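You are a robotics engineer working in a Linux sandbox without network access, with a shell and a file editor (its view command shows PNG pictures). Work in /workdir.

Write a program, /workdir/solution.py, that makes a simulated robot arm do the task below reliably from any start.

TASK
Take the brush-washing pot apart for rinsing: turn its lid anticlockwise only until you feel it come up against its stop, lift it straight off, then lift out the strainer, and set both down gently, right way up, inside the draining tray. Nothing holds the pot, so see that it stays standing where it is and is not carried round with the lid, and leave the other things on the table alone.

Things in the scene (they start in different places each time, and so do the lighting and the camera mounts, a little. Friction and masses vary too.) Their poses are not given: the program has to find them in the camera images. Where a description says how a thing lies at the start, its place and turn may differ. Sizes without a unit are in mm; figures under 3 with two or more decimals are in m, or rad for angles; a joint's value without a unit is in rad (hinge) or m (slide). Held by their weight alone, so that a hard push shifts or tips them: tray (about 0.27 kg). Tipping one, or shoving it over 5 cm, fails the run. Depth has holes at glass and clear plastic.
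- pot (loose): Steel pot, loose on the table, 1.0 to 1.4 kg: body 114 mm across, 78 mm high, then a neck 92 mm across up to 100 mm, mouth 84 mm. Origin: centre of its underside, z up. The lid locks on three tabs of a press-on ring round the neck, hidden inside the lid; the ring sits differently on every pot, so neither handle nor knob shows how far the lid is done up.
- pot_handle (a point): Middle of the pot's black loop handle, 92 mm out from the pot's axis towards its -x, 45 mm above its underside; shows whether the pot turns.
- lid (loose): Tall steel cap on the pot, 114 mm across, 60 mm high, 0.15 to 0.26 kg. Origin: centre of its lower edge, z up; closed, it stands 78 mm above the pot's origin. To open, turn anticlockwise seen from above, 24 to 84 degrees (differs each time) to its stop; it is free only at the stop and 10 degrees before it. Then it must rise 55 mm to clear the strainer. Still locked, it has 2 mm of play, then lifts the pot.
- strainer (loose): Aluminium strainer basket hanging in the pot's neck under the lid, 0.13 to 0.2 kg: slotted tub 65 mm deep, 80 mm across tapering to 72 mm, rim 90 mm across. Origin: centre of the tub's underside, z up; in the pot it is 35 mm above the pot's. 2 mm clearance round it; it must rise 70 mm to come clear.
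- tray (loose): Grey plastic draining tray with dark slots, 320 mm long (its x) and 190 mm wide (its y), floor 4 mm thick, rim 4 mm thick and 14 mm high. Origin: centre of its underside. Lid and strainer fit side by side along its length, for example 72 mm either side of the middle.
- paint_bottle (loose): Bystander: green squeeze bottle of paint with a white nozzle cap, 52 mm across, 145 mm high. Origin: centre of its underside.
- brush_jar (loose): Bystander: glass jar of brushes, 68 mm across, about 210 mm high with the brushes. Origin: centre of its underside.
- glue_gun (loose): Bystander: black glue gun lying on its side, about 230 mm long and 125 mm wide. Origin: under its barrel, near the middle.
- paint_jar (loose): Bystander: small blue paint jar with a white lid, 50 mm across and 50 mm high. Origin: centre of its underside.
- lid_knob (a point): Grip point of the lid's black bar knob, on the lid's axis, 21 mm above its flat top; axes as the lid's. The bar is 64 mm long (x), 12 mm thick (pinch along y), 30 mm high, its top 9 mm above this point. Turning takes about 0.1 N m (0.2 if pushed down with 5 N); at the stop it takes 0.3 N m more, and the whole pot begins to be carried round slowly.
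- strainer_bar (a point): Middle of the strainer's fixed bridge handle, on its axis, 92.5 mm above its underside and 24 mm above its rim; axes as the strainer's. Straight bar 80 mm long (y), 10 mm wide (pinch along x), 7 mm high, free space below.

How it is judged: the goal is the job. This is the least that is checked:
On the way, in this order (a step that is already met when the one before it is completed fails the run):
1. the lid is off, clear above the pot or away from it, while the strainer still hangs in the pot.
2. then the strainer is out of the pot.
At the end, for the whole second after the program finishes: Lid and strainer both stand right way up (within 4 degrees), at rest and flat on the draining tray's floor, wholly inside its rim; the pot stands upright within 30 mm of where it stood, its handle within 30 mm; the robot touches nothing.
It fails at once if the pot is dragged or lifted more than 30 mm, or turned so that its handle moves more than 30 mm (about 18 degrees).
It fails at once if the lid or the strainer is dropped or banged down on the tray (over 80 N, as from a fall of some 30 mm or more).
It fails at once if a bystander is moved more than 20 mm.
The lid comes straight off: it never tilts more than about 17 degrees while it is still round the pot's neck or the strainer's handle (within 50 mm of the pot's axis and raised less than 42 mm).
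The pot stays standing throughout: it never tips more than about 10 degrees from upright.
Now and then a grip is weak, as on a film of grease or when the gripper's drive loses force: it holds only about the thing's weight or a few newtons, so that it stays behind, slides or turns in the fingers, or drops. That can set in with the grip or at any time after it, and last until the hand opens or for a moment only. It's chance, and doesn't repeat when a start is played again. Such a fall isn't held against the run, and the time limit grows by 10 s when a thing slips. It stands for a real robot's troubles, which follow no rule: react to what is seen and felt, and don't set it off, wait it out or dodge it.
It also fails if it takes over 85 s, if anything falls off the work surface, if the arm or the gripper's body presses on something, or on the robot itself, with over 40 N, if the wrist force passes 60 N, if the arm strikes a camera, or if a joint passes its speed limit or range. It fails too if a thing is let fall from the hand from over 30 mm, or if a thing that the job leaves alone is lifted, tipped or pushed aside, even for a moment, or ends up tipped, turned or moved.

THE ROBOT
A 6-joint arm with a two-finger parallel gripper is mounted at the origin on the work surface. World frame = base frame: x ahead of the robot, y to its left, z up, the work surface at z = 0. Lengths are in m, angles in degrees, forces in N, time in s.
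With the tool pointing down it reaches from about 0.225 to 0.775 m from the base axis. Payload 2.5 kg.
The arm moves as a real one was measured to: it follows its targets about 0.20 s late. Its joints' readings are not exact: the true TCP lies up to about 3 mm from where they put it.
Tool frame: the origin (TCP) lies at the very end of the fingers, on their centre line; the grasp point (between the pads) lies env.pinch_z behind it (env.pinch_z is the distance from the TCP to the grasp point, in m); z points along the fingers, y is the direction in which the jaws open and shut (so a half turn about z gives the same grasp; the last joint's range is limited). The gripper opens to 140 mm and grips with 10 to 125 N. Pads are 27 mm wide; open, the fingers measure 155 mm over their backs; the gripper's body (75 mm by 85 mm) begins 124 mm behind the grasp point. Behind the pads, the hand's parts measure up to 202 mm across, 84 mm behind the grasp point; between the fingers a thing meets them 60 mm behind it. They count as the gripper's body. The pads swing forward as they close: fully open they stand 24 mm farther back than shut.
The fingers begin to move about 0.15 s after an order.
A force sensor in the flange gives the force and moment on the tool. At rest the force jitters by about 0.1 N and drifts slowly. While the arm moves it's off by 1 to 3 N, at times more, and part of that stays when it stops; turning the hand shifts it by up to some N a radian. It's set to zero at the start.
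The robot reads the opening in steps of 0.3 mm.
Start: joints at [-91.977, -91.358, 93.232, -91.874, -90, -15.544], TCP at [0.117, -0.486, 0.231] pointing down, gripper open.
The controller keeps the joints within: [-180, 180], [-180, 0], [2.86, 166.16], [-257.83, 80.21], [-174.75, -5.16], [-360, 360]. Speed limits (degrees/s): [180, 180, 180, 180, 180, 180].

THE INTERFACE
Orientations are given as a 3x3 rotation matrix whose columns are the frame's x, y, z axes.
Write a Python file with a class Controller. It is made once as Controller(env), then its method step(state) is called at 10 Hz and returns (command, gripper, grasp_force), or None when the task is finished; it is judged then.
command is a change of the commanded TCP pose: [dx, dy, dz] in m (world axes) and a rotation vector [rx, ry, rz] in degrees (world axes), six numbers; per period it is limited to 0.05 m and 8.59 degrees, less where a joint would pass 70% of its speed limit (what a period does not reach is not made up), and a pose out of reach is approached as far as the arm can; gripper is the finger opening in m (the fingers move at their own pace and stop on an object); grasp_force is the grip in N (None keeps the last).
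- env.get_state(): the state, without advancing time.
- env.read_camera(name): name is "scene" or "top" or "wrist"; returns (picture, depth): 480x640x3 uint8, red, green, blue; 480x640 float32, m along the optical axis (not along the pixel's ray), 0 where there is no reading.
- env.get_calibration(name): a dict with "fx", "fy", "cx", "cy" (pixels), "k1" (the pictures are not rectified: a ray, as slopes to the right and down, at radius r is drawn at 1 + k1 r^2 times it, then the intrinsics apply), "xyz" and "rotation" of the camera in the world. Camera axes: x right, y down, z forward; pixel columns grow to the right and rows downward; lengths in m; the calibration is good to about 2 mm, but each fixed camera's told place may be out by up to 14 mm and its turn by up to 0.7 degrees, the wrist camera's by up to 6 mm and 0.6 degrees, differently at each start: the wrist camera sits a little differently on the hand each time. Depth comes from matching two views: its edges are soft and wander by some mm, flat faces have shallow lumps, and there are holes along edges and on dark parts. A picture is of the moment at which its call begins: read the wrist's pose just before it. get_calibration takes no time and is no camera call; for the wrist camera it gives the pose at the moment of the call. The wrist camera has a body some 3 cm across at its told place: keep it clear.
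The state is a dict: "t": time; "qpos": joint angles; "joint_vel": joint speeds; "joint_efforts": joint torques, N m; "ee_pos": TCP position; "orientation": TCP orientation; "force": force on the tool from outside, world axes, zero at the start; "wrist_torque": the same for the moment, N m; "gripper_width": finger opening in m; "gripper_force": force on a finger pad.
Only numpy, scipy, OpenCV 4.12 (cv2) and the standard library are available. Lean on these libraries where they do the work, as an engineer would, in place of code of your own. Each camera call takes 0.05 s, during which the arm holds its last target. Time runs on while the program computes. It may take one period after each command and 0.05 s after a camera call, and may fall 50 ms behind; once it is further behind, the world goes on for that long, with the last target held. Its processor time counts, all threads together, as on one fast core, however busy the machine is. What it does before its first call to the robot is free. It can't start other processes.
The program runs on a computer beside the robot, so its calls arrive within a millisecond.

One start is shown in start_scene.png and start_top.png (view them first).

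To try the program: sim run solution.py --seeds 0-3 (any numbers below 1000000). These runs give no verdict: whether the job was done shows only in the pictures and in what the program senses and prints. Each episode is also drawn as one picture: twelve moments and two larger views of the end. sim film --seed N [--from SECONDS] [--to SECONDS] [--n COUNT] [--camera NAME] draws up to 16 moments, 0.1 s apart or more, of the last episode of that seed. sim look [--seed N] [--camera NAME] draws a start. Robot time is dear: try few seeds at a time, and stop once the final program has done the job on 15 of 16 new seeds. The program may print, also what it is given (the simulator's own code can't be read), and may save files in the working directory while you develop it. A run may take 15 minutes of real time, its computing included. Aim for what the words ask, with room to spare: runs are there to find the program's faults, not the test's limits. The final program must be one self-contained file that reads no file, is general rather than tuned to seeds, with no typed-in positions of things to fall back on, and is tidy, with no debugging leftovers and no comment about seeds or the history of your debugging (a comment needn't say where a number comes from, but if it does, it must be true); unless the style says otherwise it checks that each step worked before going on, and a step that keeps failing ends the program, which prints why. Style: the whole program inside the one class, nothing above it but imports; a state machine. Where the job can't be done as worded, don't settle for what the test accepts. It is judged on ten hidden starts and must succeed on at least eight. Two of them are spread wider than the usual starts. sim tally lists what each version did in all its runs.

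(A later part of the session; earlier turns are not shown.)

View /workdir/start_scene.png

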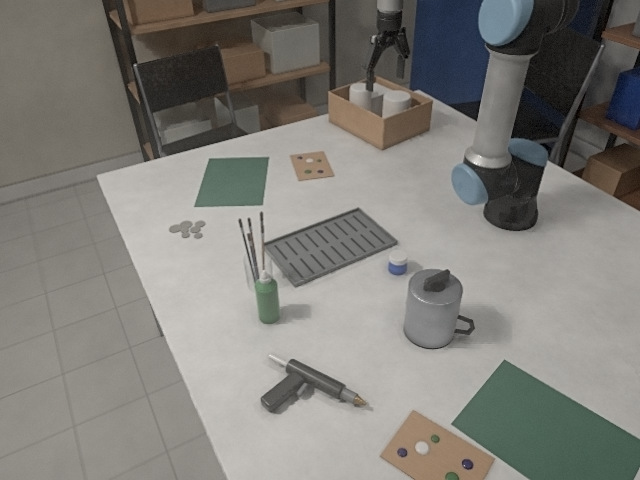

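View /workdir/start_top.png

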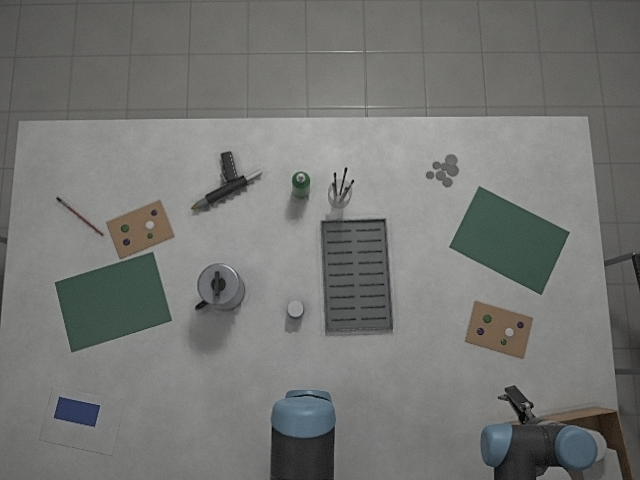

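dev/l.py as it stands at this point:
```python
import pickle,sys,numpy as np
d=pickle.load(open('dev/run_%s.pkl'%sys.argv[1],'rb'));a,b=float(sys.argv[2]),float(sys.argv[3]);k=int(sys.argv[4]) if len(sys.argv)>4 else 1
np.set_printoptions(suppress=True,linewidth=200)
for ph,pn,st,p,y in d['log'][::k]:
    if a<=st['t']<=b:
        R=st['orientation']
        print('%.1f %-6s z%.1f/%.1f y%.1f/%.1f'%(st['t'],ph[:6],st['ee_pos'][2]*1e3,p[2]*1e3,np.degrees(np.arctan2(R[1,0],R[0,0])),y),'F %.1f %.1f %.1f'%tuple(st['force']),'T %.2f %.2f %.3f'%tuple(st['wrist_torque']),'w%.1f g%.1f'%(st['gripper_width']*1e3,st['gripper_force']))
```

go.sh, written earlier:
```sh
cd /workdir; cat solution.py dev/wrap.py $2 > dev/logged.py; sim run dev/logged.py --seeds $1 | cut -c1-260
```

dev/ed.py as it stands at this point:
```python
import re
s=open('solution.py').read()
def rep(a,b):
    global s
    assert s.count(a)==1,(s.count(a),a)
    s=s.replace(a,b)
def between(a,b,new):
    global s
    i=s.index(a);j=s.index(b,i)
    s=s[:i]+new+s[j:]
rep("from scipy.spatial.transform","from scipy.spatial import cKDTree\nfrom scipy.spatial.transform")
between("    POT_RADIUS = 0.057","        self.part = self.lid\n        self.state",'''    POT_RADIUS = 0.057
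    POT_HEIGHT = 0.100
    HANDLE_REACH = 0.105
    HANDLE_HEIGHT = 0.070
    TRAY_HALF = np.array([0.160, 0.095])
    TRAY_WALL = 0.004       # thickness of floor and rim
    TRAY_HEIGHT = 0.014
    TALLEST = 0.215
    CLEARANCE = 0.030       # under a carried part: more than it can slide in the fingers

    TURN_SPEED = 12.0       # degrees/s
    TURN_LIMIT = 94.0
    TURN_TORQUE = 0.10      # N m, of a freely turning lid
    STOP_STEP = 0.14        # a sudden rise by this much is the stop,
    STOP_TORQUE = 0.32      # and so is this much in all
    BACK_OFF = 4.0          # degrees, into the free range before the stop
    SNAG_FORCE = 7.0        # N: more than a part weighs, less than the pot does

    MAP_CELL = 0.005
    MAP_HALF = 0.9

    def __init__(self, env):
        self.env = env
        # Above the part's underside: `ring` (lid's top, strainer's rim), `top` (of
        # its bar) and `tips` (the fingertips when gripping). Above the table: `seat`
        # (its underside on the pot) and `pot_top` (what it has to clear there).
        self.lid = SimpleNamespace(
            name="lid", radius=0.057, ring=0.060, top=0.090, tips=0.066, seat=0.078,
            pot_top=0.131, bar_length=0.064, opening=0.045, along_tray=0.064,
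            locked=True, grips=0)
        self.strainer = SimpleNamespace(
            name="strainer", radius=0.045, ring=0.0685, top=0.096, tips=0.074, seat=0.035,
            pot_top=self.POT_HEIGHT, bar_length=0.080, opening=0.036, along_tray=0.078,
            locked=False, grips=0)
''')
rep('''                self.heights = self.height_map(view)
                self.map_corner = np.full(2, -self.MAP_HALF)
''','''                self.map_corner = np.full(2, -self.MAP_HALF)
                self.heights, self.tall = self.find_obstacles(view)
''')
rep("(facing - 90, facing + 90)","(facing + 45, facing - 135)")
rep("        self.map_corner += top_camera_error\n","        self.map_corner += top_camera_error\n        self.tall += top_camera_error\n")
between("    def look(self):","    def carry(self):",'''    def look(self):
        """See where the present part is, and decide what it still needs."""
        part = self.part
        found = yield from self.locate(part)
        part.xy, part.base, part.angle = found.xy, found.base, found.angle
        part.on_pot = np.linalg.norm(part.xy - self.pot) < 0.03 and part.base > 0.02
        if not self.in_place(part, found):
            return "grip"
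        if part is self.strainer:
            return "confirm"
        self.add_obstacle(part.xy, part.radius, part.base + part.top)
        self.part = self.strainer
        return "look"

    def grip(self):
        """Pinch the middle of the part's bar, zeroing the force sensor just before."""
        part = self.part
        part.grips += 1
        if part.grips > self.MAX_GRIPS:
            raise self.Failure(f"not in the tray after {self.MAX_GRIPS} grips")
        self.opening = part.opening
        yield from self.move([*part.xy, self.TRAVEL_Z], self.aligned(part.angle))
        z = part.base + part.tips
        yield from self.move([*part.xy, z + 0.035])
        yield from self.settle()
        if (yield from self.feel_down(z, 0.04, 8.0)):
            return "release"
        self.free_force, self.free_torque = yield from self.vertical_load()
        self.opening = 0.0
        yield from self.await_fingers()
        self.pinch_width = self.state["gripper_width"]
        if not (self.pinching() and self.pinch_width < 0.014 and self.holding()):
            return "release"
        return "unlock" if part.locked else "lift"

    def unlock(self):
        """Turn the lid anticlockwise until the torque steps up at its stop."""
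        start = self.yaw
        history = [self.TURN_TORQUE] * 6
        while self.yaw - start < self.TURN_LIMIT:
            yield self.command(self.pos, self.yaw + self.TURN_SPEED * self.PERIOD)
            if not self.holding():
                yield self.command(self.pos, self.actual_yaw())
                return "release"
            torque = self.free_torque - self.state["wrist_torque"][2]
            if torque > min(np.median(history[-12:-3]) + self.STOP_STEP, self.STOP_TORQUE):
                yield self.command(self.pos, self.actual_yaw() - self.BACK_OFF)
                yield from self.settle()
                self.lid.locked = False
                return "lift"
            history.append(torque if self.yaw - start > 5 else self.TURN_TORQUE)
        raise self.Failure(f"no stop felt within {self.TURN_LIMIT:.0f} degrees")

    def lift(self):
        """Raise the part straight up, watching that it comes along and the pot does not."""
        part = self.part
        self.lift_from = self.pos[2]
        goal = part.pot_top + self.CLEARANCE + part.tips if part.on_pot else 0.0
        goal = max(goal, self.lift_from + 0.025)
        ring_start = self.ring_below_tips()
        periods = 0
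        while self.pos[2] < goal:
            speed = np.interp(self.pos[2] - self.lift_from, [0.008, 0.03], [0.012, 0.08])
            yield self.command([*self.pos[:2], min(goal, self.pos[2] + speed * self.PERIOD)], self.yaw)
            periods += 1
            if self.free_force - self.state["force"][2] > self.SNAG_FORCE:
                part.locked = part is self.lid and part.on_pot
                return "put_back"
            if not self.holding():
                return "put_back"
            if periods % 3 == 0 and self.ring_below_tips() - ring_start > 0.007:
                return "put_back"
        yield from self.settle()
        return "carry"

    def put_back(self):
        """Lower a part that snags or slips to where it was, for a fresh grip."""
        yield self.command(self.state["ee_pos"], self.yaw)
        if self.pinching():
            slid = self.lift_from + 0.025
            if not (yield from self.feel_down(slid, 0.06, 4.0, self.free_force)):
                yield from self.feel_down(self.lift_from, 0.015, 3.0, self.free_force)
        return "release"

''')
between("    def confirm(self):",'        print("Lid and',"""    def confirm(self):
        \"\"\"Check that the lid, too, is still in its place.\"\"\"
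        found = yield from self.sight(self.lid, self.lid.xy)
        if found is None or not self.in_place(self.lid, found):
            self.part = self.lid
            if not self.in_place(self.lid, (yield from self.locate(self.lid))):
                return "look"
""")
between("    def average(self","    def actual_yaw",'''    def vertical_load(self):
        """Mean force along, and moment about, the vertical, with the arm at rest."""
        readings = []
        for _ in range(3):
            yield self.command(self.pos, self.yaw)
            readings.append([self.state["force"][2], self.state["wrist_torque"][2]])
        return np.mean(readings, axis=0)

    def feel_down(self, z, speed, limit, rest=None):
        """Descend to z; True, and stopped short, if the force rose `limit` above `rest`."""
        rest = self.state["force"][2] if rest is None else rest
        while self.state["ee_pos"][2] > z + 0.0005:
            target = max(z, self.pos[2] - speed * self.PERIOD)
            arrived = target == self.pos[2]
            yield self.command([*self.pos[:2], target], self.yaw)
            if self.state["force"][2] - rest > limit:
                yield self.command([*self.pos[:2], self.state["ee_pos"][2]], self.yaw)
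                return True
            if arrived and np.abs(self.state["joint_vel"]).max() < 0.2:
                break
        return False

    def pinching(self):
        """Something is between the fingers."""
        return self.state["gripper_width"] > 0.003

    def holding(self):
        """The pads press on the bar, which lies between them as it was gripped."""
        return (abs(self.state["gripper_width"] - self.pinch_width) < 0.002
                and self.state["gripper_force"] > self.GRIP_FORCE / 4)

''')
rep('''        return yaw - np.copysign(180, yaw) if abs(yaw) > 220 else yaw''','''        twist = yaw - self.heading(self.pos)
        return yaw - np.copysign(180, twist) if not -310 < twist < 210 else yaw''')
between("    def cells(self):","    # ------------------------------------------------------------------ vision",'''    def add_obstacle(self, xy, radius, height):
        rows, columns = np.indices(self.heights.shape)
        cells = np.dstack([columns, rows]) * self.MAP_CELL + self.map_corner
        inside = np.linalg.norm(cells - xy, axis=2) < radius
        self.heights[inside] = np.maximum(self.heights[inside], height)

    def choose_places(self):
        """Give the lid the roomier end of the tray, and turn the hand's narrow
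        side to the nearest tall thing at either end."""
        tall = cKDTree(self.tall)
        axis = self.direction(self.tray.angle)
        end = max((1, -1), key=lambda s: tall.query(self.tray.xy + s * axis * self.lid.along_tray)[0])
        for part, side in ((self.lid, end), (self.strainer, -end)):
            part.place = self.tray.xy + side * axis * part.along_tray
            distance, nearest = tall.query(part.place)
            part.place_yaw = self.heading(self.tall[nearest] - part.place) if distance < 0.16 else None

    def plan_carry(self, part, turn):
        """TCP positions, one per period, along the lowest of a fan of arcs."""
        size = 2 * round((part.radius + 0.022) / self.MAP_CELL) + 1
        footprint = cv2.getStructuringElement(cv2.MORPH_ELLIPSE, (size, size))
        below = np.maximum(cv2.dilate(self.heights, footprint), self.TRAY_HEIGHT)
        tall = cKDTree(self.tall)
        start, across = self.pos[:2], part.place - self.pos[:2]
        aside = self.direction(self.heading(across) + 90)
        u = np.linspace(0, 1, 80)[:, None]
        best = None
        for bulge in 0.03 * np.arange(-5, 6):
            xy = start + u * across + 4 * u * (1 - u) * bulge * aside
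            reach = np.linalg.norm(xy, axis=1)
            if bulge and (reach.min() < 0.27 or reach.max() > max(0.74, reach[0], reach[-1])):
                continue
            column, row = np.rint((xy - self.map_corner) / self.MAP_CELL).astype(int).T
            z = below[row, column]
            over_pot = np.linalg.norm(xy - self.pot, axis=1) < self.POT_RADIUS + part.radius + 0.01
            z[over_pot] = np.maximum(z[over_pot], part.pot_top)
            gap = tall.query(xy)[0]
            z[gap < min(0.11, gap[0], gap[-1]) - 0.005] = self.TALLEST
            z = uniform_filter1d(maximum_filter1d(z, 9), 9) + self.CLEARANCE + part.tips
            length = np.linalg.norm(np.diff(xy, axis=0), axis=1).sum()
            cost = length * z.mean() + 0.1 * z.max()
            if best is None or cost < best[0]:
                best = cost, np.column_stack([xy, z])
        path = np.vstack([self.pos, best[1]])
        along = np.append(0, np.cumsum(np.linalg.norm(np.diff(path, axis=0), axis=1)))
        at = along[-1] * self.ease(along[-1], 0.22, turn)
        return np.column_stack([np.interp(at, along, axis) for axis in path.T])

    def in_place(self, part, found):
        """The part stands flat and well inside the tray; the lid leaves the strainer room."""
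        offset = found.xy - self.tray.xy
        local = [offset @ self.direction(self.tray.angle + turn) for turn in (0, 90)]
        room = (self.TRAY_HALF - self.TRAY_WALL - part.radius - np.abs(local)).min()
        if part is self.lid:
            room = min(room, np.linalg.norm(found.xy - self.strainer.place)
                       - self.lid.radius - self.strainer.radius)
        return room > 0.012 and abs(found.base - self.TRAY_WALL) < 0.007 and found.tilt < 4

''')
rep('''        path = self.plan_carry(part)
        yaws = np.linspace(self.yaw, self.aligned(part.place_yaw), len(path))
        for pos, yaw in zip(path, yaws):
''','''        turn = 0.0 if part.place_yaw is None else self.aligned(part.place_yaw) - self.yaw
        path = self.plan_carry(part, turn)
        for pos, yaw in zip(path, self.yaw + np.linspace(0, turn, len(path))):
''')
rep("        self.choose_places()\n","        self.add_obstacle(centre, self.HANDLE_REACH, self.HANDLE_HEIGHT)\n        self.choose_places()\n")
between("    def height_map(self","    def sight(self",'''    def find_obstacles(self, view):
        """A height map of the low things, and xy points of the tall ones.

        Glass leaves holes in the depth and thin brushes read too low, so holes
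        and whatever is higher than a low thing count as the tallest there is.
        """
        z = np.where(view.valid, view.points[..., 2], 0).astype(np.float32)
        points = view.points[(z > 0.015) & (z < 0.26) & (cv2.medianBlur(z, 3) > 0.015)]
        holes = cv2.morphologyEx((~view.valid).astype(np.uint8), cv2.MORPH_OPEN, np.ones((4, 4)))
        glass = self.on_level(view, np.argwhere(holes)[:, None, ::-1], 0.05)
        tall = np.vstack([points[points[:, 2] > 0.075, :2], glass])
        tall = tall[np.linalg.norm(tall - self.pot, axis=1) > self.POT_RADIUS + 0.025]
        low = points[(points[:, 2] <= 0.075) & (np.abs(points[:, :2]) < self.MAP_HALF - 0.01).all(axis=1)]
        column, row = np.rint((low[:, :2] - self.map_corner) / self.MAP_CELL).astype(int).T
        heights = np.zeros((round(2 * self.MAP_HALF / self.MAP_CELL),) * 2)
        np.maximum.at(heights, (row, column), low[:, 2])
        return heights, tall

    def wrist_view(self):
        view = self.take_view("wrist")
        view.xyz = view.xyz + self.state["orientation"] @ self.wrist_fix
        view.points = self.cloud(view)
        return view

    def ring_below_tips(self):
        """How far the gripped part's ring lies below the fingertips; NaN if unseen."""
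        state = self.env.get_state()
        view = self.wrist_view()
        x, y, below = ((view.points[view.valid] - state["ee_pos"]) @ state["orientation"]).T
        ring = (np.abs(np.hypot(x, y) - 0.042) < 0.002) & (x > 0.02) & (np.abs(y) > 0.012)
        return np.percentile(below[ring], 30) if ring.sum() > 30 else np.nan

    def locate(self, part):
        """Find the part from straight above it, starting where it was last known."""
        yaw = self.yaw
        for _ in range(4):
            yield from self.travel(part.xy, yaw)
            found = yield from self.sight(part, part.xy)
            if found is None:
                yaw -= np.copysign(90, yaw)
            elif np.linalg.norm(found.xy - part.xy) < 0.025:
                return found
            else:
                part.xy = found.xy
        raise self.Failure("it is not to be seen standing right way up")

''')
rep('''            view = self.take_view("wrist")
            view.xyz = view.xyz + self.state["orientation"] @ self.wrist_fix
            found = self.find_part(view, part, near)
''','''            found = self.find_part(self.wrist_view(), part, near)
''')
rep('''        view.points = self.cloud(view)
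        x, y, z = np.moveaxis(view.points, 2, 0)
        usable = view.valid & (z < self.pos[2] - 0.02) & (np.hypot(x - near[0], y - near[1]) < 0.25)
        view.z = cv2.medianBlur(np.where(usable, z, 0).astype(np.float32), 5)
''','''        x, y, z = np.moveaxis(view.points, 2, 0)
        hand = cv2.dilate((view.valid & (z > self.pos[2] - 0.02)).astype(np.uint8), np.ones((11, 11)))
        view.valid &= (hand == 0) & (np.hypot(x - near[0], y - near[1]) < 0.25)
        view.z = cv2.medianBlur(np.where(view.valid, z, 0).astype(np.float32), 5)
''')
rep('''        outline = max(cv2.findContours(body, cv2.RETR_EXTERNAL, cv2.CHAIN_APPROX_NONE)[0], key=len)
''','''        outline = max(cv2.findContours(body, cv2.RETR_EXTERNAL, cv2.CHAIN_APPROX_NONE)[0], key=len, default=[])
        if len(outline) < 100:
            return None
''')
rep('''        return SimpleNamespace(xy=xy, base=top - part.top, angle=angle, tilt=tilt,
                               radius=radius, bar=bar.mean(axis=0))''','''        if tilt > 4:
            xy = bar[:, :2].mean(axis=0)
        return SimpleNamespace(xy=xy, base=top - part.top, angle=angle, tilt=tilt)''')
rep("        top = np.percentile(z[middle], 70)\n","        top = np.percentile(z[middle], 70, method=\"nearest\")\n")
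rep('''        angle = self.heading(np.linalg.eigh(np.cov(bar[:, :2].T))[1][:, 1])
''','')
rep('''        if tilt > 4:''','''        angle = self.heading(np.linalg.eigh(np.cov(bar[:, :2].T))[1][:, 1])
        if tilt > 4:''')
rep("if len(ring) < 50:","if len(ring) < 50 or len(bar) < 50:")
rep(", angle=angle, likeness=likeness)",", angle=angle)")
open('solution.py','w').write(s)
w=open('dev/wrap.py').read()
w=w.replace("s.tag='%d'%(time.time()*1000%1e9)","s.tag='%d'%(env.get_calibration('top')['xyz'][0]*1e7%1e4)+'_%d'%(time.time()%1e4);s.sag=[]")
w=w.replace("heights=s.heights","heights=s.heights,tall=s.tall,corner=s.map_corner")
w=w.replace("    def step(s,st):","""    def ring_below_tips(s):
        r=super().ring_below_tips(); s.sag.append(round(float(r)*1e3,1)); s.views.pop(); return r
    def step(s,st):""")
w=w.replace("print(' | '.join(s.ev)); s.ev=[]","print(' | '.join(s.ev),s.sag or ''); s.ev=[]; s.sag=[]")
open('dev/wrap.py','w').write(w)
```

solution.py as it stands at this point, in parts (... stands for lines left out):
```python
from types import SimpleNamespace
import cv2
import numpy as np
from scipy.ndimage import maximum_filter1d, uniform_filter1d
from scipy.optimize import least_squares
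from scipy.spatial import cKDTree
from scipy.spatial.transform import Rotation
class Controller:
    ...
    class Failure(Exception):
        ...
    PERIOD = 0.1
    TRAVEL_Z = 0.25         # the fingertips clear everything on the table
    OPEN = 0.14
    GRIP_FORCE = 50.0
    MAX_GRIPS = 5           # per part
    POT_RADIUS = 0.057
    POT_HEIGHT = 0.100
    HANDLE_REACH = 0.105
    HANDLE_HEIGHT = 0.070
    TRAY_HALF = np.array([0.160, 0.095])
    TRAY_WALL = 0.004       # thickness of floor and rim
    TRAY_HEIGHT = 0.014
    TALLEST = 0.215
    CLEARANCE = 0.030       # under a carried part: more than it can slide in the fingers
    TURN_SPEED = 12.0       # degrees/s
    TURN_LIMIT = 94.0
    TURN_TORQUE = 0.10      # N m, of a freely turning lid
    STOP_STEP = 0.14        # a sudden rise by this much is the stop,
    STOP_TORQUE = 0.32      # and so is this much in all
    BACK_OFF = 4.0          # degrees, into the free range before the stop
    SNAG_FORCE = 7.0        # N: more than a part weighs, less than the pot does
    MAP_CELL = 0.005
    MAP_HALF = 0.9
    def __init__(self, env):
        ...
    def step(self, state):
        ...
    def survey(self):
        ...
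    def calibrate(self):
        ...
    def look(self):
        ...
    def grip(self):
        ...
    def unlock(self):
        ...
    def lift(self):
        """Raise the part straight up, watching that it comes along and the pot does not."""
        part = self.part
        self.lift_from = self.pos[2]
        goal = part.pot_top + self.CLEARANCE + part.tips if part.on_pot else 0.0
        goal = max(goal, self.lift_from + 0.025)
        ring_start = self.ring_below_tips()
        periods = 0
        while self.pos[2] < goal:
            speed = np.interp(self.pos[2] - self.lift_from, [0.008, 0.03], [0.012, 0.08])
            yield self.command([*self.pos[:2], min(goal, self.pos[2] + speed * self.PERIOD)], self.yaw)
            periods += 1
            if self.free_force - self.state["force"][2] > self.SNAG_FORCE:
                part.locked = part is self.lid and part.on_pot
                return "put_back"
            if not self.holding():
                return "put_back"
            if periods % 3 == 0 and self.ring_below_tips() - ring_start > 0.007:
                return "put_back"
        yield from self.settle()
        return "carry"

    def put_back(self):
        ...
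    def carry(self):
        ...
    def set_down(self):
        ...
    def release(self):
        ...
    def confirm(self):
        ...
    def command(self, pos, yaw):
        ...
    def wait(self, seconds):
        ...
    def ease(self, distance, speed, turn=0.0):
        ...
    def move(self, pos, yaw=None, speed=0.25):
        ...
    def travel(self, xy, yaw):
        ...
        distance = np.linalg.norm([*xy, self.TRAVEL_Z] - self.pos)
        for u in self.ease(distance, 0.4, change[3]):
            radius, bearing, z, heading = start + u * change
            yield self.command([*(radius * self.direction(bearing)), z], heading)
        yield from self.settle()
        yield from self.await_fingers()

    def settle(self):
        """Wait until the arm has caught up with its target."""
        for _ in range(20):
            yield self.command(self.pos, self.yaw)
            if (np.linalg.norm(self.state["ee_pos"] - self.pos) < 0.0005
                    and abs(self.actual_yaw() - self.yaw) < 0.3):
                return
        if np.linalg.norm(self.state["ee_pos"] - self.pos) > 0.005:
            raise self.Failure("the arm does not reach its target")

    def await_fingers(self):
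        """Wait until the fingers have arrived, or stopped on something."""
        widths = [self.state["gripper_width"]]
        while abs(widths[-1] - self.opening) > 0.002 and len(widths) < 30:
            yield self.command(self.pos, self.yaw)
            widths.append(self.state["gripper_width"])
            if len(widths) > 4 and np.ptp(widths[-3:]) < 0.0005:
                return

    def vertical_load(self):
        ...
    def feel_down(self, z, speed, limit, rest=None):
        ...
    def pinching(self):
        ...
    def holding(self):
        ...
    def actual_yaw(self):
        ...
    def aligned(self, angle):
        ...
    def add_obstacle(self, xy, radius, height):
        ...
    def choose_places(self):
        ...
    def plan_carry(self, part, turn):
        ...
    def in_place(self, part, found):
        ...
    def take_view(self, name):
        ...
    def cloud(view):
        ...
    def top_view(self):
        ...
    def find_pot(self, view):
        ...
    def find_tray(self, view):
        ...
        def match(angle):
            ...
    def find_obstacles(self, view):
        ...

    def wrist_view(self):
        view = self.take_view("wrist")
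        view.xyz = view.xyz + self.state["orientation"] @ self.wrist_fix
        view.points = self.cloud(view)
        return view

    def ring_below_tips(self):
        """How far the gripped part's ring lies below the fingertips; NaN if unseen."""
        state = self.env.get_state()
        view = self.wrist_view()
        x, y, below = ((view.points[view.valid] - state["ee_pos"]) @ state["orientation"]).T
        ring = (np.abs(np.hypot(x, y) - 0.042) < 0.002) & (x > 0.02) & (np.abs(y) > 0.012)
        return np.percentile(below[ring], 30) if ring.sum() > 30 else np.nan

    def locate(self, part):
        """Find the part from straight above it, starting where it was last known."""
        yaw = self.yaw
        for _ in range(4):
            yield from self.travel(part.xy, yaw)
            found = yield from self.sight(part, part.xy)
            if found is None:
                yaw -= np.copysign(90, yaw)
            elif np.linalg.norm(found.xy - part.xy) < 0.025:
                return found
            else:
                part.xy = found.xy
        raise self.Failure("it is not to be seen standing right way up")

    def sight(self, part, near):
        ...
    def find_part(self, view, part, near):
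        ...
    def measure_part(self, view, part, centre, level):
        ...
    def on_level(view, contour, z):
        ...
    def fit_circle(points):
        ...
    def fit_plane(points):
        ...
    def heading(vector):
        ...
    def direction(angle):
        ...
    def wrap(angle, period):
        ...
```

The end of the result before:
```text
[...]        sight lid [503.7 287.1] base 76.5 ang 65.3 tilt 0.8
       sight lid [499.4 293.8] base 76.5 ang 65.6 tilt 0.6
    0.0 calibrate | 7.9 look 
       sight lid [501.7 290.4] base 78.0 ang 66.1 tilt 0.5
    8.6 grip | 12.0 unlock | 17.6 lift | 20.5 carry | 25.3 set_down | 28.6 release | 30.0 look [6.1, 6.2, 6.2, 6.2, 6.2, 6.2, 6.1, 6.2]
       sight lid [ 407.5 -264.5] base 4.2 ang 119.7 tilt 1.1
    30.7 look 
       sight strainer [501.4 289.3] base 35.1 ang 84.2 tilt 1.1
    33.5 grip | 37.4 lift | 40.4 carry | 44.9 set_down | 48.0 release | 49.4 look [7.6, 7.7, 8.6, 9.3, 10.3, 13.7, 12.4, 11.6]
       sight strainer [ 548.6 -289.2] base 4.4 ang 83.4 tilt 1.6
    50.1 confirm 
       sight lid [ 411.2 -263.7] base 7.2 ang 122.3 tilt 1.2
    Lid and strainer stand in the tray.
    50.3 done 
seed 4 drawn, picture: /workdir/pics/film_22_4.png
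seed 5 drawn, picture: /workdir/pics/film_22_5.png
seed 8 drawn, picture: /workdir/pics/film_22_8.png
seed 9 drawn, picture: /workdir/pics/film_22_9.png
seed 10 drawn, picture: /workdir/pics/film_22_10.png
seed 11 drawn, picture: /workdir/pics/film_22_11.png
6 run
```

```bash
cd /workdir; python3 dev/l.py 4284_7843 11.2 12.8;echo; python3 dev/l.py 5967_7905 37 40.5 2; python3 dev/l.py 5967_7905 47.5 48.3
cat > dev/m.py <<'E'
import glob,pickle,numpy as np,cv2,sys
O=[]
for f in sorted(glob.glob('dev/run_*.pkl'))[-6:]:
    d=pickle.load(open(f,'rb'));c=d['corner']
    h=cv2.applyColorMap(np.clip(d['heights']/.15*255,0,255).astype('u1'),cv2.COLORMAP_TURBO)
    for p in d['tall']: cv2.circle(h,tuple(((p-c)/.005).astype(int)),0,(0,0,255))
    for ph,pn,st,p,y in d['log']:
        if ph=='carry': cv2.circle(h,tuple(((p[:2]-c)/.005).astype(int)),0,(255,255,255))
    print(f,[[int(p[2]*1e3) for ph,pn,st,p,y in d['log'] if ph=='carry' and pn==n][::3] for n in('lid','strainer')])
    O.append(cv2.resize(h[90:270,220:360],None,fx=2.3,fy=2.3,interpolation=0))
cv2.imwrite('dev/a.png',np.hstack(O))
E
python3 dev/m.py
```

View /workdir/dev/a.png

```text
11.2 grip   z144.1/143.6 y-83.8/-83.8 F -0.3 -0.9 -0.2 T -0.02 0.01 0.009 w45.0 g0.0
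11.3 grip   z143.8/143.6 y-83.8/-83.8 F -0.5 -0.7 0.1 T 0.01 0.01 -0.006 w45.0 g0.0
11.4 grip   z143.7/143.6 y-83.8/-83.8 F -0.5 -0.7 0.1 T -0.02 -0.00 -0.012 w45.0 g0.0
11.5 grip   z143.7/143.6 y-83.8/-83.8 F -0.6 -0.8 0.2 T -0.01 0.00 0.002 w45.0 g0.0
11.6 grip   z143.7/143.6 y-83.8/-83.8 F -0.6 -0.8 -0.0 T -0.01 -0.00 0.015 w45.0 g0.0
11.7 grip   z143.6/143.6 y-83.8/-83.8 F -0.5 -0.8 -0.1 T -0.01 0.01 -0.006 w35.0 g0.0
11.8 grip   z143.7/143.6 y-83.8/-83.8 F 0.3 -2.3 -0.1 T -0.59 -0.16 -0.046 w10.6 g27.2
11.9 grip   z143.8/143.6 y-83.8/-83.8 F 0.6 -0.4 1.0 T -0.02 -0.32 -0.003 w9.7 g51.4
12.0 grip   z143.8/143.6 y-83.8/-83.8 F 0.9 -0.5 1.0 T 0.02 -0.37 -0.006 w9.7 g51.4
12.1 grip   z143.7/143.6 y-83.8/-83.8 F 0.5 -0.6 0.0 T -0.05 -0.27 0.024 w11.6 g10.8
12.2 grip   z143.7/143.6 y-83.8/-83.8 F 0.5 -0.5 -0.1 T -0.06 -0.28 0.010 w11.6 g8.7
12.3 releas z143.7/143.6 y-83.8/-83.8 F 0.6 -0.5 -0.1 T -0.04 -0.28 0.009 w11.6 g8.7
12.4 releas z143.7/143.6 y-83.8/-83.8 F 0.7 -0.6 -0.0 T -0.05 -0.28 0.009 w11.6 g8.7
12.5 releas z143.7/143.6 y-83.8/-83.8 F -0.4 -0.5 -0.1 T 0.00 -0.01 -0.007 w21.6 g0.0
12.6 releas z143.6/149.5 y-83.8/-83.8 F -0.3 -0.7 -0.1 T 0.00 0.00 -0.001 w44.1 g0.0
12.7 releas z143.9/164.7 y-83.8/-83.8 F -0.1 -0.7 -0.3 T -0.01 0.01 -0.010 w45.0 g0.0
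12.8 releas z147.0/185.5 y-83.8/-83.8 F -1.4 -0.4 -1.7 T -0.01 0.01 -0.000 w45.0 g0.0

37.1 grip   z109.1/109.1 y-95.8/-95.8 F -0.5 -0.2 0.1 T -0.02 -0.00 -0.012 w26.1 g0.0
37.3 grip   z109.2/109.1 y-95.8/-95.8 F -0.3 -0.0 1.9 T -0.02 -0.05 -0.003 w7.6 g50.2
37.5 lift   z109.3/111.5 y-95.8/-95.8 F 0.5 0.1 -0.1 T 0.06 -0.26 -0.015 w7.6 g50.0
37.7 lift   z110.4/113.9 y-95.8/-95.8 F -0.4 -0.3 -2.1 T -0.04 -0.02 -0.012 w7.9 g40.4
38.0 lift   z112.8/116.3 y-95.8/-95.8 F -1.1 -0.5 -1.5 T -0.04 0.01 -0.014 w7.9 g40.3
38.2 lift   z115.5/118.8 y-95.8/-95.8 F -1.0 0.4 -2.1 T -0.02 -0.01 -0.024 w7.9 g40.3
38.4 lift   z117.6/122.8 y-95.8/-95.8 F -0.9 -0.0 -2.0 T -0.04 0.00 0.004 w7.9 g40.3
38.7 lift   z121.2/129.6 y-95.8/-95.8 F -0.4 -0.4 -1.9 T -0.03 -0.01 -0.003 w7.9 g40.3
38.9 lift   z127.8/141.4 y-95.8/-95.8 F -0.3 0.5 -1.6 T -0.04 0.00 -0.009 w7.9 g40.3
39.1 lift   z136.5/157.4 y-95.8/-95.8 F -0.1 -0.1 -1.7 T -0.02 0.00 -0.005 w7.9 g40.3
39.4 lift   z151.6/173.4 y-95.8/-95.8 F -0.6 -0.0 -2.1 T -0.02 -0.01 -0.009 w7.9 g40.3
39.6 lift   z169.2/189.4 y-95.8/-95.8 F -0.7 -0.2 -1.2 T -0.03 0.01 -0.021 w7.9 g40.3
39.8 lift   z182.8/204.0 y-95.8/-95.8 F -0.5 -0.3 -2.0 T -0.03 -0.01 0.003 w7.9 g40.3
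40.1 lift   z198.5/204.0 y-95.8/-95.8 F 0.3 0.1 -1.3 T -0.03 -0.00 -0.010 w7.9 g40.3
40.3 lift   z203.1/204.0 y-95.8/-95.8 F -0.2 0.2 -1.6 T -0.03 -0.00 -0.000 w7.9 g40.3
40.5 carry  z203.7/204.0 y-95.8/-95.8 F -0.6 0.4 -2.1 T -0.02 0.01 -0.018 w7.9 g40.3
47.6 set_do z79.5/78.0 y-95.8/-95.8 F -0.7 -0.2 -1.3 T -0.02 0.01 -0.001 w7.9 g40.3
47.7 set_do z78.9/77.4 y-95.8/-95.8 F -0.7 -0.1 -0.9 T -0.04 -0.00 -0.013 w7.9 g40.3
47.8 set_do z78.4/76.8 y-95.8/-95.8 F -0.2 -0.7 1.6 T -0.19 -0.09 -0.012 w7.9 g40.4
47.9 set_do z78.2/78.2 y-95.8/-95.8 F 0.1 -0.9 3.9 T -0.42 -0.14 0.002 w7.9 g40.3
48.0 releas z77.9/78.2 y-95.8/-95.8 F -0.5 -0.3 5.0 T -0.18 -0.01 -0.001 w8.2 g40.3
48.1 releas z78.0/78.2 y-95.8/-95.8 F -0.0 -0.9 1.2 T -0.31 -0.21 -0.013 w8.2 g40.0
48.2 releas z78.0/78.2 y-95.8/-95.8 F -0.3 -0.2 -0.0 T 0.00 -0.00 -0.007 w17.9 g0.0
48.3 releas z78.1/82.2 y-95.8/-95.8 F -0.6 0.0 0.6 T -0.01 -0.00 -0.015 w35.9 g0.0
dev/run_1437_7843.pkl [[227, 227, 227, 223, 166, 134, 110, 110, 110, 110], [204, 204, 204, 180, 150, 117, 117, 117, 117]]
dev/run_2483_7843.pkl [[227, 227, 227, 227, 206, 166, 119, 110, 110, 110, 110, 110, 110, 110], [204, 204, 204, 204, 175, 136, 117, 117, 117, 117, 117, 117]]
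dev/run_4284_7843.pkl [[227, 227, 227, 227, 190, 154, 114, 110, 110, 110, 110, 110], [204, 204, 204, 204, 174, 162, 160, 123, 117, 117, 117, 117]]
dev/run_4830_7903.pkl [[227, 227, 227, 227, 186, 156, 121, 115, 115, 115, 115], [204, 204, 204, 193, 161, 117, 117, 117, 117, 117]]
dev/run_5967_7905.pkl [[227, 227, 227, 227, 220, 182, 139, 110, 110, 110, 110, 110, 110, 110, 110, 110], [204, 204, 204, 204, 189, 155, 117, 117, 117, 117, 117, 117, 117, 117, 117]]
dev/run_8785_7843.pkl [[227, 227, 227, 227, 193, 158, 115, 110, 110, 110, 110, 110], [204, 204, 204, 204, 173, 124, 117, 117, 117, 117, 117, 117]]
```

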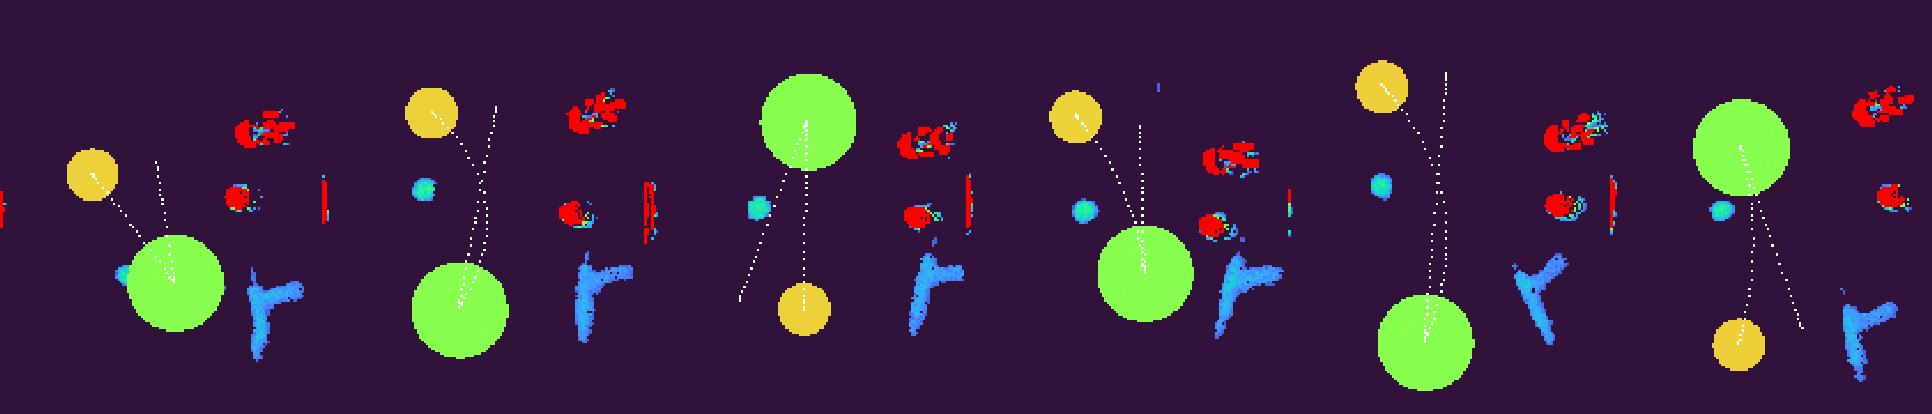

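```bash
cd /workdir; cat > dev/ed2.py <<'E'
exec(open('dev/ed.py').read().split('rep("from scipy.spatial.transform"')[0])
between("    def ring_below_tips","    def locate",'''    def bar_level(self):
        """Where along the fingers the gripped bar's top lies (more is lower); NaN if unseen."""
        state = self.env.get_state()
        view = self.wrist_view()
        x, y, z = ((view.points[view.valid] - state["ee_pos"]) @ state["orientation"]).T
        bar = (x > 0.019) & (x < 0.028) & (np.abs(y) < 0.005) & (z > -0.04)
        return np.percentile(z[bar], 25) if bar.sum() > 30 else np.nan

''')
rep("ring_start = self.ring_below_tips()","gripped_level = self.bar_level()")
rep("self.ring_below_tips() - ring_start > 0.007","self.bar_level() - gripped_level > 0.006")
between("    def settle(self):","    def await_fingers",'''    def settle(self):
        """Wait until the arm is at its target, making up what the controller has cut off."""
        pos, yaw = self.pos, self.yaw
        for _ in range(3):
            for _ in range(10):
                yield self.command(pos, yaw)
                if (np.linalg.norm(self.state["ee_pos"] - pos) < 0.0006
                        and abs(self.actual_yaw() - yaw) < 0.3):
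                    return
            self.pos, self.yaw = np.array(self.state["ee_pos"]), self.actual_yaw()
        raise self.Failure("the arm does not reach its target")

''')
open('solution.py','w').write(s)
w=open('dev/wrap.py').read().replace('ring_below_tips','bar_level');open('dev/wrap.py','w').write(w)
E
python3 dev/ed2.py
cat > dev/inj.py <<'E'


Logged = Controller
class Controller(Logged):
    """Fault injection: opens the fingers for a moment, or fakes an early stop."""
    def __init__(s, env):
        super().__init__(env); s.done=set(); s.open_for=0; s.plan=None
    def step(s, st):
        if s.plan is None:
            k=int(s.tag.split('_')[0]); s.plan=PLANS.get(k,PLANS[0]); print('plan',s.plan)
        if s.phase=='unlock' and s.plan.get('fake') and 'fake' not in s.done:
            s.n=getattr(s,'n',0)+1
            if s.n==8: st=dict(st,wrist_torque=st['wrist_torque']-[0,0,.3]); s.done.add('fake')
        r=super().step(st)
        if r is None: return r
        p=s.part; w=s.plan.get(p.name)
        if w and p.name not in s.done and s.phase==w[0]:
            if w[0]=='lift': hit=st['ee_pos'][2]-s.lift_from>w[1]
            elif w[1]=='pot': hit=np.linalg.norm(st['ee_pos'][:2]-s.pot)>w[2]
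            else: hit=abs((st['ee_pos'][:2]-s.tray.xy)@s.direction(s.tray.angle+90))<w[2]
            if hit: s.done.add(p.name); s.open_for=2; print('   DROP',p.name,st['t'],st['ee_pos'].round(3))
        if s.open_for: s.open_for-=1; r=(r[0],0.025,r[2])
        return r
PLANS={0:{}, 1437:dict(fake=1,strainer=('lift',.03)), 8785:dict(lid=('carry','pot',.12),strainer=('carry','tray',.13)),
 2483:dict(lid=('lift',.05),strainer=('carry','pot',.11)), 4830:dict(lid=('carry','tray',.14))}
E
bash dev/go.sh 4,5,8,10 dev/inj.py
```

```text
seed 4: ran (60.49 s, 0.14 s of it while the program computed)
  peaks (forces smoothed over 0.04 s; joint_speed as a share of its limit): {'wrist_N': 22.71, 'joint_speed': 0.44}
  printed:
    plan {'fake': 1, 'strainer': ('lift', 0.03)}
    tag 1437_8028 pot [0.578 0.162] namespace(xy=array([ 0.4625, -0.085 ]), angle=np.float64(-9.25))
       sight lid [578.5 163.3] base 74.3 ang 56.5 tilt 0.9
       sight lid [577.4 158.1] base 74.4 ang 56.2 tilt 0.1
    0.0 calibrate | 7.6 look 
       sight lid [577.9 160.5] base 77.9 ang 56.2 tilt 0.1
    8.1 grip | 11.3 unlock | 12.6 lift | 13.2 put_back | 13.7 release | 14.7 look [-23.8, -23.7]
       sight lid [577.1 160.8] base 77.8 ang 59.9 tilt 0.1
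    15.4 grip | 18.6 unlock | 23.2 lift | 26.1 carry | 28.9 set_down | 32.1 release | 33.5 look [-23.7, -23.8, -23.8, -23.7, -23.9, -23.8, -23.7, -23.8]
       sight lid [397.5 -74.4] base 3.8 ang 104.2 tilt 0.7
    34.2 look 
       sight strainer [576.3 159.2] base 35.1 ang 117.8 tilt 1.2
       DROP strainer 41.4917 [0.576 0.159 0.146]
    36.1 grip | 39.6 lift | 41.7 put_back | 43.1 release | 44.2 look [-21.4, -21.3, -21.2, -21.3, -21.3, -21.4]
       sight strainer [576.2 159.2] base 35.0 ang 118.6 tilt 0.9
    44.9 grip | 48.2 lift | 51.2 carry | 53.6 set_down | 56.8 release | 58.2 look [-21.3, -21.2, -21.3, -21.4, -21.3, -21.3, -21.3, -21.3]
       sight strainer [537.  -97.2] base 4.0 ang 119.0 tilt 1.4
    58.9 confirm 
       sight lid [401.3 -74.3] base 4.9 ang 110.2 tilt 1.4
    Lid and strainer stand in the tray.
    59.1 done 
seed 5: ran (35.4 s, 0.15 s of it while the program computed)
  peaks (forces smoothed over 0.04 s; joint_speed as a share of its limit): {'wrist_N': 2.45, 'joint_speed': 0.44}
  printed:
    plan {'lid': ('carry', 'pot', 0.12), 'strainer': ('carry', 'tray', 0.13)}
    tag 8785_8028 pot [ 0.483 -0.132] namespace(xy=array([0.54  , 0.2825]), angle=np.float64(-14.0))
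       sight lid [ 487.3 -128.5] base 75.6 ang 112.6 tilt 0.5
       sight lid [ 475.3 -133.2] base 75.5 ang 112.8 tilt 0.4
    0.0 calibrate | 6.7 look 
       sight lid [ 481.3 -130.9] base 77.9 ang 112.5 tilt 0.5
       DROP lid 23.2 [ 0.505 -0.009  0.217]
    7.2 grip | 11.8 unlock | 19.1 lift | 21.9 carry | 23.7 release | 24.9 look [-24.2, -24.3, -24.3, -24.3, -24.3, -24.2, -24.3, -24.2]
       sight lid None
       sight lid None
       sight lid None
       sight lid None
    Giving up in state 'look' (lid): it is not to be seen standing right way up
    34.1 done 
seed 8: ran (61.67 s, 0.17 s of it while the program computed)
  peaks (forces smoothed over 0.04 s; joint_speed as a share of its limit): {'wrist_N': 31.72, 'joint_speed': 0.44}
  printed:
    plan {'lid': ('lift', 0.05), 'strainer': ('carry', 'pot', 0.11)}
    tag 2483_8028 pot [0.496 0.221] namespace(xy=array([ 0.5   , -0.2125]), angle=np.float64(-3.5))
       sight lid [491.8 227.3] base 78.0 ang 1.0 tilt 0.7
       sight lid [494.9 225.8] base 78.0 ang 1.4 tilt 0.4
    0.0 calibrate | 7.8 look 
       sight lid [493.1 226.6] base 78.0 ang 1.1 tilt 0.4
       DROP lid 20.1667 [0.493 0.227 0.204]
    8.5 grip | 12.8 unlock | 17.9 lift | 20.4 put_back | 22.1 release | 23.1 look [-24.6, -24.5, -24.5, -24.4, -24.5, -24.4, -24.5]
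       sight lid [491.1 226.4] base 78.1 ang 47.6 tilt 0.3
    23.8 grip | 27.0 lift | 29.8 carry | 33.8 set_down | 37.0 release | 38.4 look [-24.1, -24.2, -24.2, -24.1, -24.1, -24.1, -24.2, -24.1]
       sight lid [ 432.4 -200.9] base 3.9 ang 47.0 tilt 0.7
    39.1 look 
       sight strainer [492.1 226.3] base 35.3 ang 12.0 tilt 0.5
       DROP strainer 49.5667 [0.516 0.104 0.193]
    41.4 grip | 45.3 lift | 48.3 carry | 50.1 release | 51.2 look [-22.2, -22.2, -22.3, -22.2, -22.3, -22.2, -22.2, -22.2]
       sight strainer None
       sight strainer None
       sight strainer None
       sight strainer None
    Giving up in state 'look' (strainer): it is not to be seen standing right way up
    60.4 done 
seed 10: ran (56.24 s, 0.14 s of it while the program computed)
  peaks (forces smoothed over 0.04 s; joint_speed as a share of its limit): {'wrist_N': 35.61, 'joint_speed': 0.44}
  printed:
    plan {'lid': ('carry', 'tray', 0.14)}
    tag 4830_8028 pot [0.586 0.142] namespace(xy=array([ 0.5 , -0.19]), angle=np.float64(9.25))
       sight lid [576.2 150.8] base 74.1 ang 29.9 tilt 0.9
       sight lid [587.  147.6] base 73.9 ang 30.3 tilt 0.3
    0.0 calibrate | 7.6 look 
       sight lid [581.5 149.3] base 78.1 ang 29.9 tilt 0.4
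       DROP lid 23.3917 [ 0.529 -0.046  0.154]
    8.3 grip | 12.0 unlock | 18.8 lift | 21.6 carry | 23.9 release | 25.2 look [-24.0, -24.0, -24.0, -23.8, -24.1, -24.0, -24.1, -24.1]
       sight lid [514.  -97.2] base 13.1 ang 98.0 tilt 9.9
       sight lid [514.  -96.3] base 13.3 ang 96.7 tilt 10.0
    27.1 grip | 30.7 lift | 32.6 carry | 34.0 set_down | 35.9 release | 37.3 look [-19.6, -19.5, -19.7, -19.5, -19.6]
       sight lid [ 429.7 -180. ] base 3.7 ang 97.2 tilt 0.5
    38.1 look 
       sight strainer [581.6 148.4] base 35.1 ang 89.8 tilt 0.4
    40.1 grip | 43.4 lift | 46.4 carry | 49.3 set_down | 52.5 release | 53.9 look [-22.3, -22.4, -22.4, -22.3, -22.3, -22.4, -22.2, -22.2]
       sight strainer [ 574.3 -169.4] base 4.0 ang 22.9 tilt 0.9
    54.7 confirm 
       sight lid [ 431.5 -178.9] base 4.7 ang 97.3 tilt 0.3
    Lid and strainer stand in the tray.
    54.9 done 
seed 4 drawn, picture: /workdir/pics/film_26_4.png
seed 5 drawn, picture: /workdir/pics/film_26_5.png
seed 8 drawn, picture: /workdir/pics/film_26_8.png
seed 10 drawn, picture: /workdir/pics/film_26_10.png
4 run
```

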